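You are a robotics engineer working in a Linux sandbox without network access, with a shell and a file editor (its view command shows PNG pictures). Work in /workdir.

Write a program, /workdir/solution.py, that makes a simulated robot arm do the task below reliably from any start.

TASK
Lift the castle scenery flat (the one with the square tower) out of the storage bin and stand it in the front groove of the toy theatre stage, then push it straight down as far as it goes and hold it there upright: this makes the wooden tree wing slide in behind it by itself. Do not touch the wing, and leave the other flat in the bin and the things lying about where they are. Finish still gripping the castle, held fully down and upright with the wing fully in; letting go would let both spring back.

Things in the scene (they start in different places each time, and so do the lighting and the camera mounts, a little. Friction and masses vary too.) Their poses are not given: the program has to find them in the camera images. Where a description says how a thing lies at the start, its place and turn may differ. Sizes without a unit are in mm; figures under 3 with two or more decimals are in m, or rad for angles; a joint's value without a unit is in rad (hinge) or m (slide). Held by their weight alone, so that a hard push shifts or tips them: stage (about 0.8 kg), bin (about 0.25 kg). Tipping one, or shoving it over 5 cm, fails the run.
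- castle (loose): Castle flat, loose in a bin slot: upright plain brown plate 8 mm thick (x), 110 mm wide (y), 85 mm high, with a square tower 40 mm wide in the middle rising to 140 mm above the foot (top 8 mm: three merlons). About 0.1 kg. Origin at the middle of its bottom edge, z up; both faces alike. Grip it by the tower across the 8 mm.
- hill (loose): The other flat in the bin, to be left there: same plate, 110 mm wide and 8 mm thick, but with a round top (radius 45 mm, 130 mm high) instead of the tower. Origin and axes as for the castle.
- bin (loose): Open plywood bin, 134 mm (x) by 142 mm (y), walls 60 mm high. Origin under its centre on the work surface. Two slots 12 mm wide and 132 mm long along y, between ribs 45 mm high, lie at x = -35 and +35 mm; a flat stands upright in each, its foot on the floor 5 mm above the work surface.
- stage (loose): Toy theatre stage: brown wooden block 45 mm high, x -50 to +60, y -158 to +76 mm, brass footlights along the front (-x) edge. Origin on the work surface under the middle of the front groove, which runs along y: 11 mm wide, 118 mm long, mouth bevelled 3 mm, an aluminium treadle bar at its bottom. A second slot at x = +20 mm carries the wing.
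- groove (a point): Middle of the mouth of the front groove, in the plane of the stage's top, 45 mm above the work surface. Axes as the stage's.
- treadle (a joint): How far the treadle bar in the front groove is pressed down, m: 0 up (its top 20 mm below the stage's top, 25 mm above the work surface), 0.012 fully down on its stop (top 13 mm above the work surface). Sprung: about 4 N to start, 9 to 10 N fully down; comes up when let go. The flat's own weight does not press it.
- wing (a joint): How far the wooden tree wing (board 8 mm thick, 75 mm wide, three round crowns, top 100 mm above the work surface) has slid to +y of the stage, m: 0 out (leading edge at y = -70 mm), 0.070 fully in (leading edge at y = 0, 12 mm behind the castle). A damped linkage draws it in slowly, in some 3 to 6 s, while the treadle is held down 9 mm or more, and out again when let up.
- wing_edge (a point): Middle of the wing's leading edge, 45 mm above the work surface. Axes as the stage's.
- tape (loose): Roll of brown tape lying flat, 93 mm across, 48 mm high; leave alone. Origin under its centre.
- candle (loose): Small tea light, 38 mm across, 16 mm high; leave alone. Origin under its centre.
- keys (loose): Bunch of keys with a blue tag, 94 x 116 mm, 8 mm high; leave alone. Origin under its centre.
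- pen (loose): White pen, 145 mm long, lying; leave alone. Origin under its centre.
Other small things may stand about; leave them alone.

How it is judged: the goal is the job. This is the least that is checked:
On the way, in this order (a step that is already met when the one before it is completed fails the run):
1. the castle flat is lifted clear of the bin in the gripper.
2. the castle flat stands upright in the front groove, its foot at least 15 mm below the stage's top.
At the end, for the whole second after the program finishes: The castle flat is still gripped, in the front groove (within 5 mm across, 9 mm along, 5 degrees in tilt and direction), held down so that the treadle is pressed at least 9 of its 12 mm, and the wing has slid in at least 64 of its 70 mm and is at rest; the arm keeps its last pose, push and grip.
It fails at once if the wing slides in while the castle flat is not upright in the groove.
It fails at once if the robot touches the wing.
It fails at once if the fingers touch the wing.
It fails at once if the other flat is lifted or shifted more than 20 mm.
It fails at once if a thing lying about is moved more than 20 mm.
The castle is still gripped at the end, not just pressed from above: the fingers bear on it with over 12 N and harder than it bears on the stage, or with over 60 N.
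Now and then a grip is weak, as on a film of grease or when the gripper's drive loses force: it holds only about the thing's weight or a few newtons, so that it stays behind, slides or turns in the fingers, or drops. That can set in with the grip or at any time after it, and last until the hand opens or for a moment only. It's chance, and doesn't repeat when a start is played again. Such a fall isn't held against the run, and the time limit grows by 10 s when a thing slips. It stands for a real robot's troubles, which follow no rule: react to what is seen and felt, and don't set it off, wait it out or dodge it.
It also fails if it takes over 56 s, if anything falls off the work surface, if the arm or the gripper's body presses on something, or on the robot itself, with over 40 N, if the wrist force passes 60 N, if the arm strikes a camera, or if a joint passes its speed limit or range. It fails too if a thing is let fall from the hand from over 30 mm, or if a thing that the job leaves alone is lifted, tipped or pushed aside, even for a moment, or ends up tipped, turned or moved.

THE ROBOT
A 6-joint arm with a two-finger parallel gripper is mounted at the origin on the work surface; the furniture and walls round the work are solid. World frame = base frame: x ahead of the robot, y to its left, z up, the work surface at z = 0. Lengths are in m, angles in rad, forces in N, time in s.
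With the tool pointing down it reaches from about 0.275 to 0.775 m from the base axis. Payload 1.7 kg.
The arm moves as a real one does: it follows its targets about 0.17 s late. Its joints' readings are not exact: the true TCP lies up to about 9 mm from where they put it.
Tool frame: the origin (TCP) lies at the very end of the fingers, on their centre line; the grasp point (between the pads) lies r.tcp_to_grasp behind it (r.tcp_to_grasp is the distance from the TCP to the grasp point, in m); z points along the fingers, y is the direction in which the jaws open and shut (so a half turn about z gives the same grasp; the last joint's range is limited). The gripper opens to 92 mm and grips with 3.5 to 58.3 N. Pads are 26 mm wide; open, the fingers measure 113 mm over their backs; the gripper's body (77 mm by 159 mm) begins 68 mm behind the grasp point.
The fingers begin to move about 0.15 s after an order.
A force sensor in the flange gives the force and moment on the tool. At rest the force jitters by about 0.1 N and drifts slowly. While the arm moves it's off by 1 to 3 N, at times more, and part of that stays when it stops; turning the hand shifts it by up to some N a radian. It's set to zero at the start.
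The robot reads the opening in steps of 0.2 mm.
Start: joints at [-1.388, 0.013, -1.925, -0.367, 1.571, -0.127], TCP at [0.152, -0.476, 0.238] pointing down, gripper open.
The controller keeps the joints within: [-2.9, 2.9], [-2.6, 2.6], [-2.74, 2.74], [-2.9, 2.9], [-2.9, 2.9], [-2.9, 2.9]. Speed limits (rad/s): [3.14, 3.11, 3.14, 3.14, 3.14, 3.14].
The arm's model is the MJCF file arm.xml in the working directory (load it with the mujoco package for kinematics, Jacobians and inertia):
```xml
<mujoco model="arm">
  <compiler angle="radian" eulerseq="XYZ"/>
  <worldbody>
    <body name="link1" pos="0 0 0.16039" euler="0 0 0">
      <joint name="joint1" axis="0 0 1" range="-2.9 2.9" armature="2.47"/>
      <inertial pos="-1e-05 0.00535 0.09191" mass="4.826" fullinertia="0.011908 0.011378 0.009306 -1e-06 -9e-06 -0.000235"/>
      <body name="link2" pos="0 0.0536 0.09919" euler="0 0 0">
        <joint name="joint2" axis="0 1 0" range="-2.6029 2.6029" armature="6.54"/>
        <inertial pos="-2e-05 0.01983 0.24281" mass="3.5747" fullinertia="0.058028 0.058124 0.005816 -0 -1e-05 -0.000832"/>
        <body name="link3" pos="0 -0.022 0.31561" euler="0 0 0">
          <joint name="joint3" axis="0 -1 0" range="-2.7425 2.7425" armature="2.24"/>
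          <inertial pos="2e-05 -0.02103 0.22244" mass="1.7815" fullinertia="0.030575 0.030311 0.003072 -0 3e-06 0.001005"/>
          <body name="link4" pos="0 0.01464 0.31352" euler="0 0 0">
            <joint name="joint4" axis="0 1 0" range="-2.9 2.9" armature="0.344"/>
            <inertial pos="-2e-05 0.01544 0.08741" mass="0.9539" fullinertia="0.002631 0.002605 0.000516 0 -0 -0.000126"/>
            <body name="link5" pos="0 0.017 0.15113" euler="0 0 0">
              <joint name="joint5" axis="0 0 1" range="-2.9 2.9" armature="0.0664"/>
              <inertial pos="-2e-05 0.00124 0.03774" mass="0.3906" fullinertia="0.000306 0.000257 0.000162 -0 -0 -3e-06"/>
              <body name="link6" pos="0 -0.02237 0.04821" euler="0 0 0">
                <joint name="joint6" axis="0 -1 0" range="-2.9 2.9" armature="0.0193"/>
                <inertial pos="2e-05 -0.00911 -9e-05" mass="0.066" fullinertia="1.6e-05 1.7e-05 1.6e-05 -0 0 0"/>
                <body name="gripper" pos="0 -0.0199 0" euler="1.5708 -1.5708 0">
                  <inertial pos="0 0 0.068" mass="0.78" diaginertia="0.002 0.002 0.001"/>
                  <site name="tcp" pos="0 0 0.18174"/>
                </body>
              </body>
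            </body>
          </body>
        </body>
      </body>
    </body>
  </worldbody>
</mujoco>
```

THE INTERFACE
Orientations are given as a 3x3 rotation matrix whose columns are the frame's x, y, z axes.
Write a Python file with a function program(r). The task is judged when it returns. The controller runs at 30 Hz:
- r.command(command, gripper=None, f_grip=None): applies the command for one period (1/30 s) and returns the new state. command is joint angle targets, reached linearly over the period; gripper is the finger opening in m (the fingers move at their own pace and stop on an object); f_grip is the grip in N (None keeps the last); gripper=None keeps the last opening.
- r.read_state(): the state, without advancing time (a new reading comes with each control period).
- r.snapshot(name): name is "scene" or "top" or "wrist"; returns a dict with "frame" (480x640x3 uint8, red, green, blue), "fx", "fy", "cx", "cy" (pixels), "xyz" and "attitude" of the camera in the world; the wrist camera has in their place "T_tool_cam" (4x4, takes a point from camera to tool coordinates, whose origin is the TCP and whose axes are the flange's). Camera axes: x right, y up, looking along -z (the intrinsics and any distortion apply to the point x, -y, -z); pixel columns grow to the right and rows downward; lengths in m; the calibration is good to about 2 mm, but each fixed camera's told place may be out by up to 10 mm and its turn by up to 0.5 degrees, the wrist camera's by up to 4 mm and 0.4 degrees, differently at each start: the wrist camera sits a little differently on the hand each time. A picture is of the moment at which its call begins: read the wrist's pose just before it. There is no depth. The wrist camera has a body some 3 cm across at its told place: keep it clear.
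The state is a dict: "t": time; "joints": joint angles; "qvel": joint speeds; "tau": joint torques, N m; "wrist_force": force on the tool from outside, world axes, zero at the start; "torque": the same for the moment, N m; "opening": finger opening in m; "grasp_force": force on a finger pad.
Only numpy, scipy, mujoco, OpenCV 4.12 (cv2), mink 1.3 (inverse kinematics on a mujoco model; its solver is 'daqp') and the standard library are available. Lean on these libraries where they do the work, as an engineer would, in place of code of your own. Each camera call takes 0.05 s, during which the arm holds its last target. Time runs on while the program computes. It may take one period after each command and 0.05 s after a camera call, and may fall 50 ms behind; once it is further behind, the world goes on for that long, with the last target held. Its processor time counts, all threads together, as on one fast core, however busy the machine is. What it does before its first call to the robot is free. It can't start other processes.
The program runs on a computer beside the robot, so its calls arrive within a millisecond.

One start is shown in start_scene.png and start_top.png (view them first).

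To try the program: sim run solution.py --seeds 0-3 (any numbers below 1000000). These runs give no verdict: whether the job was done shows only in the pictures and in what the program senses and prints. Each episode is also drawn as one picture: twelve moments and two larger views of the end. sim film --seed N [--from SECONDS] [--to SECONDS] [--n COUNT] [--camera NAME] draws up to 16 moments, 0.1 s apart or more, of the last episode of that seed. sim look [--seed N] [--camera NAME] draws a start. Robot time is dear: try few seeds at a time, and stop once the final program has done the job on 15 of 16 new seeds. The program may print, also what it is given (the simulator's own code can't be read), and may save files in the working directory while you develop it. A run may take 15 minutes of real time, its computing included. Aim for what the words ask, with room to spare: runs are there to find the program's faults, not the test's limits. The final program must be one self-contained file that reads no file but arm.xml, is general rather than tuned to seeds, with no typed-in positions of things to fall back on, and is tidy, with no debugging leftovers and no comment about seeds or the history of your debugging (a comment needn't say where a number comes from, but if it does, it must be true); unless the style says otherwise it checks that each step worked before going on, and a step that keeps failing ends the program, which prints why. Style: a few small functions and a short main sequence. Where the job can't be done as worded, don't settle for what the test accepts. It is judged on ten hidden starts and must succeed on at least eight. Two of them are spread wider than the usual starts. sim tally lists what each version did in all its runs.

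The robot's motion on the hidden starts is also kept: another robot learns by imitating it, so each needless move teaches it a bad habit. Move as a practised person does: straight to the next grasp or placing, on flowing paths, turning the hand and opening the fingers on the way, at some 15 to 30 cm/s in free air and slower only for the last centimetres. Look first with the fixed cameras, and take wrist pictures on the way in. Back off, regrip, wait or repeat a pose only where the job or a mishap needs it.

View /workdir/start_scene.png

View /workdir/start_top.png

```bash
cd /workdir; ls -la; cat arm.xml; sim --help; nproc; python -c "import matplotlib; print(matplotlib.__version__)"
```

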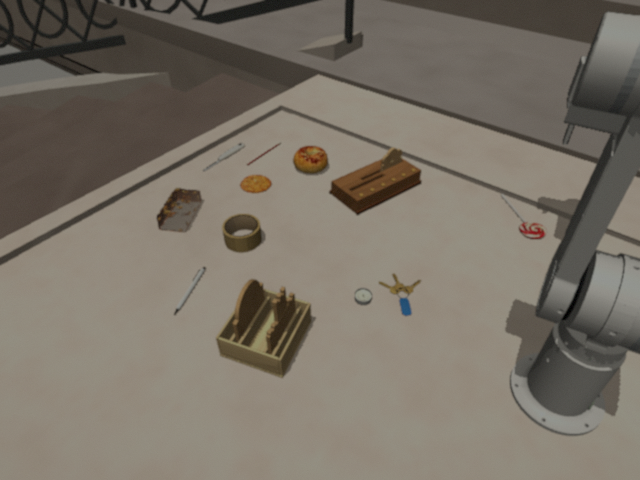

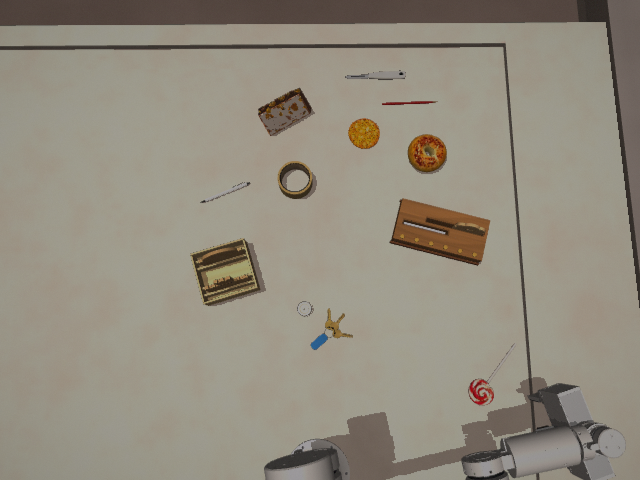

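```text
total 728
drwxr-xr-x  3 agent agent   4096 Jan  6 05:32 .
drwxr-xr-x 23 root  root    4096 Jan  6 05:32 ..
-rw-r--r--  1 agent agent   2080 Jan  1  1970 arm.xml
drwxr-xr-x  2 agent agent   4096 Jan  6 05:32 pics
-rw-r--r--  1 agent agent 378843 Jan  1  1970 start_scene.png
-rw-r--r--  1 agent agent 347901 Jan  1  1970 start_top.png
<mujoco model="arm">
  <compiler angle="radian" eulerseq="XYZ"/>
  <worldbody>
    <body name="link1" pos="0 0 0.16039" euler="0 0 0">
      <joint name="joint1" axis="0 0 1" range="-2.9 2.9" armature="2.47"/>
      <inertial pos="-1e-05 0.00535 0.09191" mass="4.826" fullinertia="0.011908 0.011378 0.009306 -1e-06 -9e-06 -0.000235"/>
      <body name="link2" pos="0 0.0536 0.09919" euler="0 0 0">
        <joint name="joint2" axis="0 1 0" range="-2.6029 2.6029" armature="6.54"/>
        <inertial pos="-2e-05 0.01983 0.24281" mass="3.5747" fullinertia="0.058028 0.058124 0.005816 -0 -1e-05 -0.000832"/>
        <body name="link3" pos="0 -0.022 0.31561" euler="0 0 0">
          <joint name="joint3" axis="0 -1 0" range="-2.7425 2.7425" armature="2.24"/>
          <inertial pos="2e-05 -0.02103 0.22244" mass="1.7815" fullinertia="0.030575 0.030311 0.003072 -0 3e-06 0.001005"/>
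          <body name="link4" pos="0 0.01464 0.31352" euler="0 0 0">
            <joint name="joint4" axis="0 1 0" range="-2.9 2.9" armature="0.344"/>
            <inertial pos="-2e-05 0.01544 0.08741" mass="0.9539" fullinertia="0.002631 0.002605 0.000516 0 -0 -0.000126"/>
            <body name="link5" pos="0 0.017 0.15113" euler="0 0 0">
              <joint name="joint5" axis="0 0 1" range="-2.9 2.9" armature="0.0664"/>
              <inertial pos="-2e-05 0.00124 0.03774" mass="0.3906" fullinertia="0.000306 0.000257 0.000162 -0 -0 -3e-06"/>
              <body name="link6" pos="0 -0.02237 0.04821" euler="0 0 0">
                <joint name="joint6" axis="0 -1 0" range="-2.9 2.9" armature="0.0193"/>
                <inertial pos="2e-05 -0.00911 -9e-05" mass="0.066" fullinertia="1.6e-05 1.7e-05 1.6e-05 -0 0 0"/>
                <body name="gripper" pos="0 -0.0199 0" euler="1.5708 -1.5708 0">
                  <inertial pos="0 0 0.068" mass="0.78" diaginertia="0.002 0.002 0.001"/>
                  <site name="tcp" pos="0 0 0.18174"/>
                </body>
              </body>
            </body>
          </body>
        </body>
      </body>
    </body>
  </worldbody>
</mujoco>usage: sim [-h] {run,look,film,tally} ...

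positional arguments:
  {run,look,film,tally}

options:
  -h, --help            show this help message and exit
4
Traceback (most recent call last):
  File "<string>", line 1, in <module>
    import matplotlib; print(matplotlib.__version__)
    ^^^^^^^^^^^^^^^^^
ModuleNotFoundError: No module named 'matplotlib'
```

```bash
cd /workdir; for c in run look film tally; do sim $c --help; done; ls pics; sim look --seed 1; sim look --seed 1 --camera wrist; ls pics; which gcc python; python --version; pip list 2>/dev/null
```

```text
usage: sim run [-h] [--seeds SEEDS] [--film] program

positional arguments:
  program

options:
  -h, --help     show this help message and exit
  --seeds SEEDS
  --film
usage: sim look [-h] [--seed SEED] [--camera CAMERA]

options:
  -h, --help       show this help message and exit
  --seed SEED
  --camera CAMERA
usage: sim film [-h] [--seed SEED] [--from START] [--to STOP] [--n N]
                [--camera CAMERA]

options:
  -h, --help       show this help message and exit
  --seed SEED
  --from START
  --to STOP
  --n N
  --camera CAMERA
usage: sim tally [-h] [program]

positional arguments:
  program

options:
  -h, --help  show this help message and exit
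picture: /workdir/pics/look_1.png
picture: /workdir/pics/look_2.png
look_1.png
look_2.png
/bin/python
Python 3.13.15
which: no gcc in (/usr/local/sbin:/usr/local/bin:/usr/sbin:/usr/bin:/sbin:/bin)
```

View /workdir/pics/look_1.png

View /workdir/pics/look_2.png

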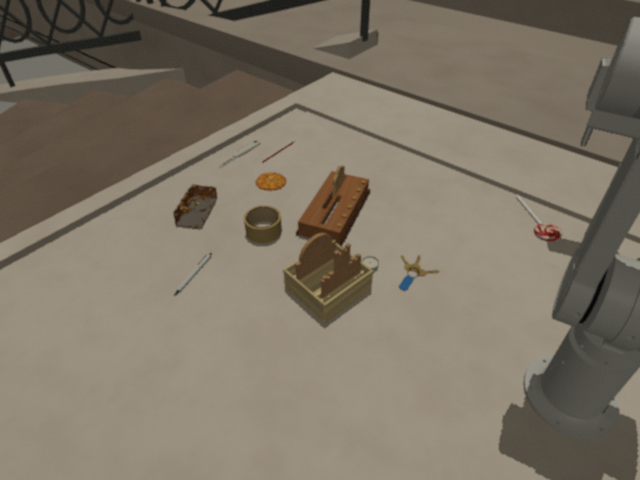

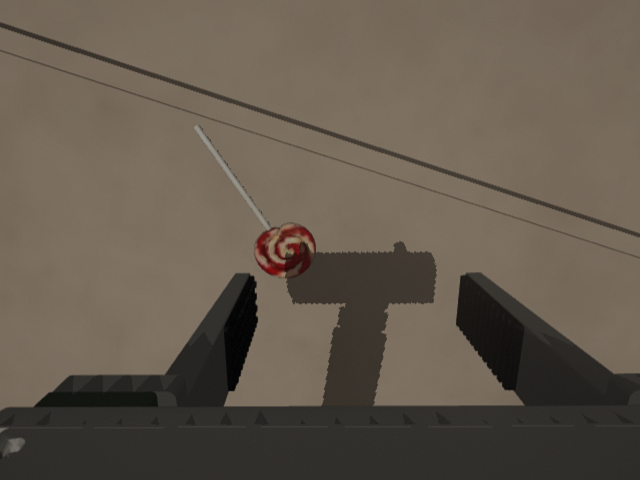

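```bash
cd /workdir; mkdir -p dev data; cat > dev/probe.py <<'E'
import numpy as np, pickle, time, os
def program(r):
    s=r.read_state()
    d={n:r.snapshot(n) for n in ("scene","top","wrist")}
    d['state']=s
    print(r.tcp_to_grasp, [a for a in dir(r) if not a.startswith('_')])
    for n in ("scene","top","wrist"):
        print(n,{k:(np.round(v,4).tolist() if not isinstance(v,(str,dict)) else v) for k,v in d[n].items() if k!='frame'})
    print(s)
    pickle.dump(d,open('data/start_%d.pkl'%time.time_ns(),'wb'))
E
time sim run dev/probe.py --seeds 0-3; ls data pics
for s in 2 3 4 5 6 7 8 9 10 11 12 13; do sim look --seed $s --camera top; done
```

```text
seed 0: ran (1.45 s)
  peaks (forces smoothed over 0.04 s; joint_speed as a share of its limit): {'wrist_N': 0.01, 'joint_speed': 0.0}
  printed:
    0.0115 ['MotionError', 'command', 'read_state', 'snapshot', 'tcp_to_grasp']
    scene {'fx': 463.0666, 'fy': 463.0666, 'cx': 323.0853, 'cy': 238.0714, 'xyz': [0.0594, 0.5887, 0.7763], 'attitude': [[-0.805, 0.3921, -0.4453], [-0.593, -0.5564, 0.582], [-0.0196, 0.7326, 0.6804]]}
    top {'fx': 530.8283, 'fy': 530.8283, 'cx': 325.4622, 'cy': 240.6053, 'xyz': [0.3466, 0.006, 1.3796], 'attitude': [[-0.0002, 0.9861, -0.1661], [-1.0, 0.0001, 0.0019], [0.0019, 0.1661, 0.9861]]}
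    wrist {'fx': 377.6603, 'fy': 377.6603, 'cx': 317.4695, 'cy': 235.8491, 'T_tool_cam': [[0.0, 0.9687, 0.2482, 0.0694], [1.0, 0.0, -0.0002, -0.0205], [-0.0002, 0.2482, -0.9687, -0.1618], [0.0, 0.0, 0.0, 1.0]]}
    {'t': 0.0, 'joints': array([-1.38781333,  0.01329133, -1.92598921, -0.36719605,  1.57080038,
           -0.12683506]), 'qvel': array([ 0.00102717, -0.00059972, -0.00200776, -0.00054026, -0.00168682,
           -0.00017745]), 'tau': array([  0.05082551, -13.32057732,  13.05813311,  -3.22617115,
            -0.01424988,   0.02567628]), 'wrist_force': array([0., 0., 0.]), 'torque': array([-4.18735953e-05, -5.89174864e-04,  3.56398003e-04]), 'grasp_force': 0.0, 'opening': 0.09196}
seed 1: ran (1.45 s)
  peaks (forces smoothed over 0.04 s; joint_speed as a share of its limit): {'wrist_N': 0.01, 'joint_speed': 0.0}
  printed:
    0.0115 ['MotionError', 'command', 'read_state', 'snapshot', 'tcp_to_grasp']
    scene {'fx': 463.0666, 'fy': 463.0666, 'cx': 323.0853, 'cy': 238.0714, 'xyz': [0.0773, 0.6083, 0.7752], 'attitude': [[-0.7716, 0.4285, -0.4701], [-0.636, -0.5268, 0.5638], [-0.006, 0.7341, 0.679]]}
    top {'fx': 530.8283, 'fy': 530.8283, 'cx': 325.4622, 'cy': 240.6053, 'xyz': [0.3414, -0.0032, 1.3719], 'attitude': [[-0.019, 0.9896, -0.1426], [-0.9998, -0.0186, 0.0038], [0.0011, 0.1427, 0.9898]]}
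    wrist {'fx': 377.6603, 'fy': 377.6603, 'cx': 317.4695, 'cy': 235.8491, 'T_tool_cam': [[0.0, 0.9687, 0.2482, 0.0694], [1.0, 0.0, -0.0002, -0.0205], [-0.0002, 0.2482, -0.9687, -0.1618], [0.0, 0.0, 0.0, 1.0]]}
    {'t': 0.0, 'joints': array([-1.38779688,  0.01330641, -1.92601215, -0.36721243,  1.57080502,
           -0.12679154]), 'qvel': array([-0.00037766,  0.00039059, -0.00170813,  0.00022069,  0.00222239,
            0.00159512]), 'tau': array([  0.06477372, -13.40492204,  13.08996776,  -3.21661901,
             0.05682707,   0.05984557]), 'wrist_force': array([0., 0., 0.]), 'torque': array([0.00682887, 0.00455232, 0.00257319]), 'grasp_force': 0.0, 'opening': 0.09196}
seed 2: ran (1.45 s)
  peaks (forces smoothed over 0.04 s; joint_speed as a share of its limit): {'wrist_N': 0.01, 'joint_speed': 0.0}
  printed:
    0.0115 ['MotionError', 'command', 'read_state', 'snapshot', 'tcp_to_grasp']
    scene {'fx': 463.0666, 'fy': 463.0666, 'cx': 323.0853, 'cy': 238.0714, 'xyz': [0.0535, 0.5917, 0.781], 'attitude': [[-0.7799, 0.4267, -0.4579], [-0.6259, -0.533, 0.5693], [-0.0012, 0.7306, 0.6828]]}
    top {'fx': 530.8283, 'fy': 530.8283, 'cx': 325.4622, 'cy': 240.6053, 'xyz': [0.3312, -0.0126, 1.4053], 'attitude': [[-0.0297, 0.986, -0.1639], [-0.9995, -0.0307, -0.0037], [-0.0087, 0.1637, 0.9865]]}
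    wrist {'fx': 377.6603, 'fy': 377.6603, 'cx': 317.4695, 'cy': 235.8491, 'T_tool_cam': [[0.0, 0.9687, 0.2482, 0.0694], [1.0, 0.0, -0.0002, -0.0205], [-0.0002, 0.2482, -0.9687, -0.1618], [0.0, 0.0, 0.0, 1.0]]}
    {'t': 0.0, 'joints': array([-1.38777473,  0.01330698, -1.92600157, -0.36719759,  1.57078712,
           -0.12677834]), 'qvel': array([-0.000631  , -0.00087778,  0.0013185 ,  0.00103821,  0.00123803,
           -0.00167122]), 'tau': array([ 5.10565774e-02, -1.34616195e+01,  1.30556195e+01, -3.22745341e+00,
           -8.41350668e-03, -4.63845783e-02]), 'wrist_force': array([0., 0., 0.]), 'torque': array([-0.00010483,  0.00099209,  0.00074813]), 'grasp_force': 0.0, 'opening': 0.09196}
seed 3: ran (1.45 s)
  peaks (forces smoothed over 0.04 s; joint_speed as a share of its limit): {'wrist_N': 0.01, 'joint_speed': 0.0}
  printed:
    0.0115 ['MotionError', 'command', 'read_state', 'snapshot', 'tcp_to_grasp']
    scene {'fx': 463.0666, 'fy': 463.0666, 'cx': 323.0853, 'cy': 238.0714, 'xyz': [0.0643, 0.6042, 0.7855], 'attitude': [[-0.766, 0.4461, -0.4628], [-0.6426, -0.5122, 0.5699], [0.0172, 0.7339, 0.679]]}
    top {'fx': 530.8283, 'fy': 530.8283, 'cx': 325.4622, 'cy': 240.6053, 'xyz': [0.346, -0.0128, 1.3994], 'attitude': [[-0.0122, 0.9887, -0.1495], [-0.9999, -0.0124, -0.0004], [-0.0023, 0.1495, 0.9888]]}
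    wrist {'fx': 377.6603, 'fy': 377.6603, 'cx': 317.4695, 'cy': 235.8491, 'T_tool_cam': [[0.0, 0.9687, 0.2482, 0.0694], [1.0, 0.0, -0.0002, -0.0205], [-0.0002, 0.2482, -0.9687, -0.1618], [0.0, 0.0, 0.0, 1.0]]}
    {'t': 0.0, 'joints': array([-1.38779069,  0.01330402, -1.926018  , -0.36719946,  1.57082717,
           -0.12680021]), 'qvel': array([-0.00096555,  0.00104749,  0.00024896,  0.0014426 , -0.00039424,
           -0.00119415]), 'tau': array([-2.77782119e-03, -1.35568769e+01,  1.30411289e+01, -3.15529176e+00,
            2.19388063e-02, -9.27607671e-03]), 'wrist_force': array([0., 0., 0.]), 'torque': array([-0.00537599,  0.00084203,  0.00409825]), 'grasp_force': 0.0, 'opening': 0.09196}
4 run
data:
start_1799213578912464610.pkl
start_1799213579767246992.pkl
start_1799213579786759386.pkl
start_1799213579822623891.pkl

pics:
look_1.png
look_2.png
picture: /workdir/pics/look_3.png
picture: /workdir/pics/look_4.png
picture: /workdir/pics/look_5.png
picture: /workdir/pics/look_6.png
picture: /workdir/pics/look_7.png
picture: /workdir/pics/look_8.png
picture: /workdir/pics/look_9.png
picture: /workdir/pics/look_10.png
picture: /workdir/pics/look_11.png
picture: /workdir/pics/look_12.png
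picture: /workdir/pics/look_13.png
picture: /workdir/pics/look_14.png

real	0m3.641s
user	0m0.022s
sys	0m0.004s
```

```bash
cd /workdir; cat > dev/m.py <<'E'
import cv2,numpy as np
ims=[cv2.imread(f'pics/look_{i}.png') for i in range(3,15)]
print(ims[0].shape)
cv2.imwrite('pics/m.png',np.vstack([np.hstack([im[40:420,100:580] for im in ims[i:i+4]]) for i in (0,4,8)]))
a=cv2.imread('start_top.png');b=cv2.imread('start_scene.png')
z=lambda im,x,y:cv2.resize(im[y-60:y+60,x-70:x+70],None,fx=5,fy=5,interpolation=cv2.INTER_CUBIC)
cv2.imwrite('pics/z.png',np.vstack([np.hstack([z(a,226,271),z(a,440,231)]),np.hstack([z(b,265,325),z(b,377,181)])]))
E
python dev/m.py
```

View /workdir/pics/m.png

View /workdir/pics/z.png

```text
(480, 640, 3)
```

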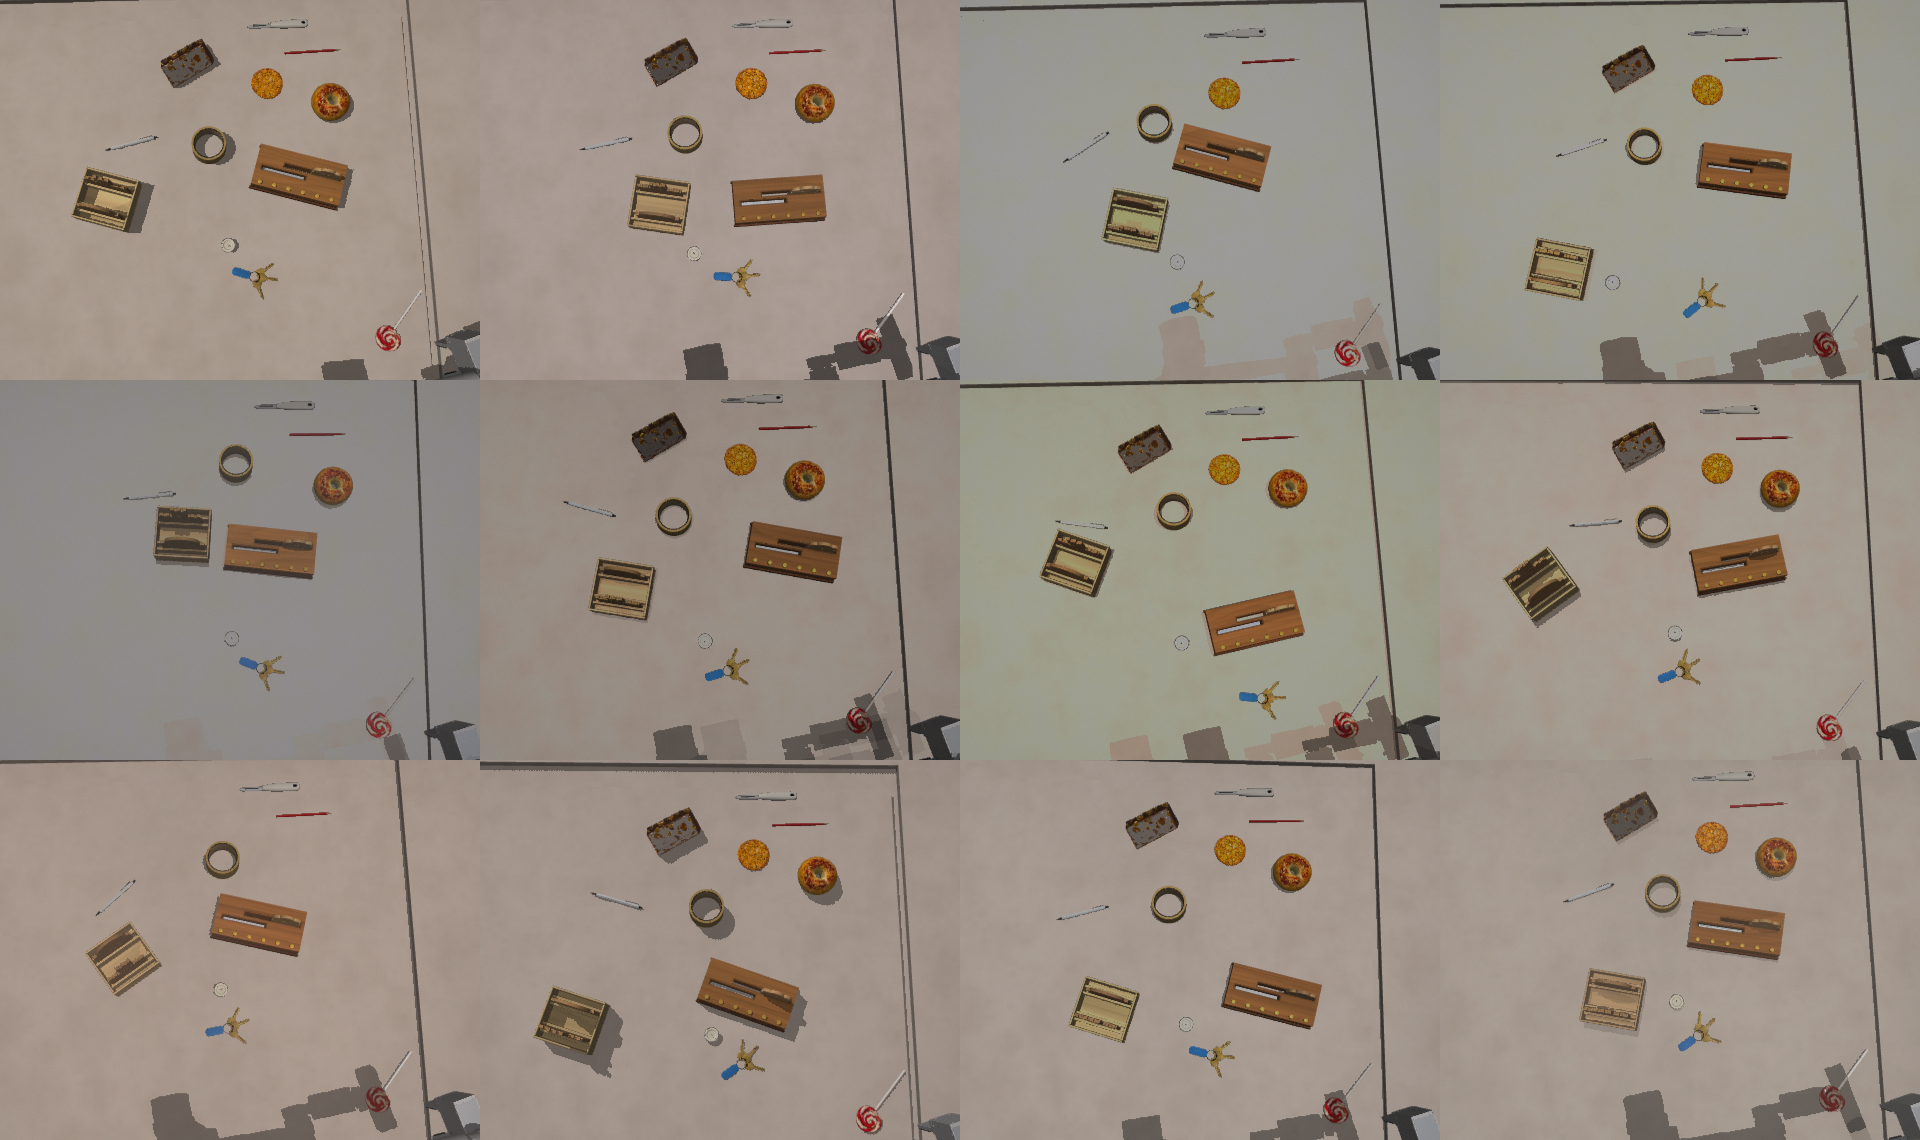

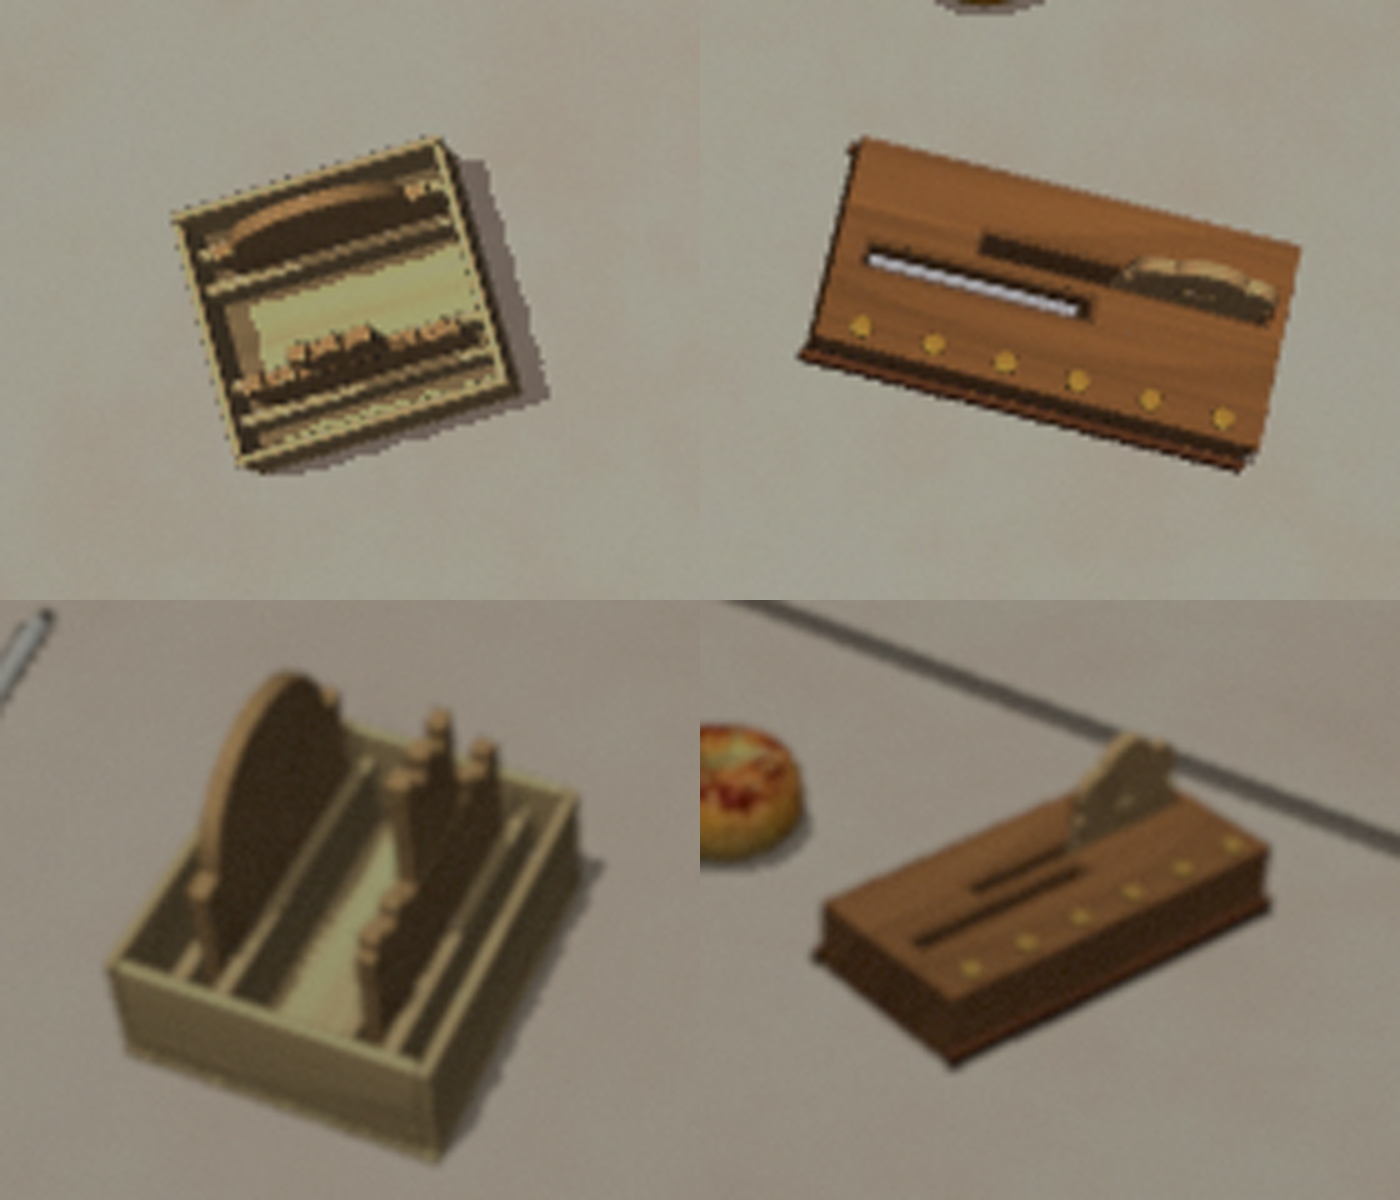

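```bash
cd /workdir; cat > dev/c0.py <<'E'
import numpy as np, cv2, mujoco, mink, pickle, glob, time
from scipy.spatial.transform import Rotation as Rot
def pose(p,R=np.eye(3)):
    T=np.eye(4);T[:3,:3]=R;T[:3,3]=p;return T
def rz(a): return Rot.from_euler('z',a).as_matrix()
def project(c,T,P):
    q=(P-T[:3,3])@T[:3,:3]
    return np.stack([c['cx']-c['fx']*q[...,0]/q[...,2],c['cy']+c['fy']*q[...,1]/q[...,2]],-1)
def ortho(c,z,res=.004):
    X,Y=np.meshgrid(np.arange(.15,.9,res),np.arange(-.6,.6,res))
    uv=project(c,pose(c['xyz'],c['attitude']),np.dstack([X,Y,X*0+z])).astype('f4')
    im=cv2.remap(cv2.GaussianBlur(c['frame'],(3,3),0),uv,None,cv2.INTER_LINEAR,borderMode=cv2.BORDER_REPLICATE).astype('f4')+5
    L=np.log(im);L-=np.median(L.reshape(-1,3),0)
    return X,Y,L
def findrect(X,Y,F,size,span,res=.004):
    g=np.arange(-36,37)*res;u,v=np.meshgrid(g,g);best=(-1e9,)
    for a in np.arange(-span/2,span/2,np.radians(5)):
        d=np.maximum(abs(u*np.cos(a)+v*np.sin(a))-size[0]/2,abs(v*np.cos(a)-u*np.sin(a))-size[1]/2)
        k=(d<0)/(d<0).sum()-((d>=0)&(d<.015))/((d>=0)&(d<.015)).sum()
        s=cv2.filter2D(F,-1,k.astype('f4'));i=np.unravel_index(s.argmax(),s.shape)
        best=max(best,(s[i],X[i],Y[i],a))
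    return best
def coarse(c):
    X,Y,L=ortho(c,.04)
    red=np.clip((L[...,0]-L[...,1]-.1)/.12,0,1);yel=np.clip((L[...,1]-L[...,2]-.04)/.1,0,1)
    s=findrect(X,Y,red,(.114,.236),np.pi)
    u,v=X-s[1],Y-s[2];a=s[3]
    yel[(abs(u*np.cos(a)+v*np.sin(a))<.065)&(abs(v*np.cos(a)-u*np.sin(a))<.125)]=0
    b=findrect(X,Y,yel,(.142,.142),np.pi/2)
    return s,b,red,yel
if __name__=='__main__':
    c=pickle.load(open(sorted(glob.glob('data/start*'))[0],'rb'))['top'];o=[]
    for i in range(3,15):
        c['frame']=cv2.imread(f'pics/look_{i}.png')[...,::-1].copy();t=time.process_time()
        s,b,red,yel=coarse(c);print(np.round(s,3),np.round(b,3),time.process_time()-t);o.append(np.vstack([red,yel]))
    cv2.imwrite('pics/m.png',np.hstack(o[:10])*255)
    m=mujoco.MjModel.from_xml_path('arm.xml');d=mujoco.MjData(m);d.qpos=[-1.388, 0.013, -1.925, -0.367, 1.571, -0.127];mujoco.mj_forward(m,d);print(d.site_xmat.reshape(3,3),d.site_xpos)
E
python dev/c0.py
```

View /workdir/pics/m.png

```text
[ 0.794  0.594 -0.196 -0.262] [ 0.812  0.542  0.296 -0.262] 0.15761799200000004
[ 0.792  0.53  -0.192  0.087] [ 0.918  0.526  0.112 -0.175] 0.12103623899999993
[ 0.767  0.646 -0.104 -0.262] [ 0.884  0.49   0.12  -0.175] 0.11863504800000002
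[ 0.809  0.61  -0.212 -0.175] [ 0.843  0.366  0.26  -0.262] 0.11879503800000002
[ 0.795  0.61  -0.124 -0.087] [ 0.907  0.658  0.1   -0.087] 0.11851810500000015
[ 0.744  0.602 -0.232 -0.175] [ 0.869  0.518  0.204 -0.175] 0.11815829499999997
[ 0.816  0.426 -0.176  0.175] [ 0.833  0.586  0.272 -0.349] 0.11756652499999998
[ 0.85   0.574 -0.196  0.175] [0.922 0.53  0.308 0.611] 0.11813243500000015
[ 0.803  0.626 -0.096 -0.262] [0.947 0.542 0.252 0.611] 0.11783541500000028
[ 0.835  0.446 -0.112 -0.349] [ 0.787  0.39   0.332 -0.349] 0.11662917399999984
[ 0.836  0.442 -0.224 -0.262] [ 0.879  0.414  0.2   -0.349] 0.11738993500000028
[ 0.736  0.614 -0.192 -0.175] [ 0.901  0.438  0.128 -0.175] 0.11783436499999977
[[ 3.04861162e-01 -9.52396789e-01  1.66754480e-04]
 [-9.52396788e-01 -3.04861119e-01  2.38423382e-04]
 [-1.76236706e-04 -2.31502461e-04 -9.99999958e-01]] [[ 0.15239773 -0.47624806  0.23855689]]
[ WARN:0@1.773] global loadsave.cpp:1063 imwrite_ Unsupported depth image for selected encoder is fallbacked to CV_8U.
```

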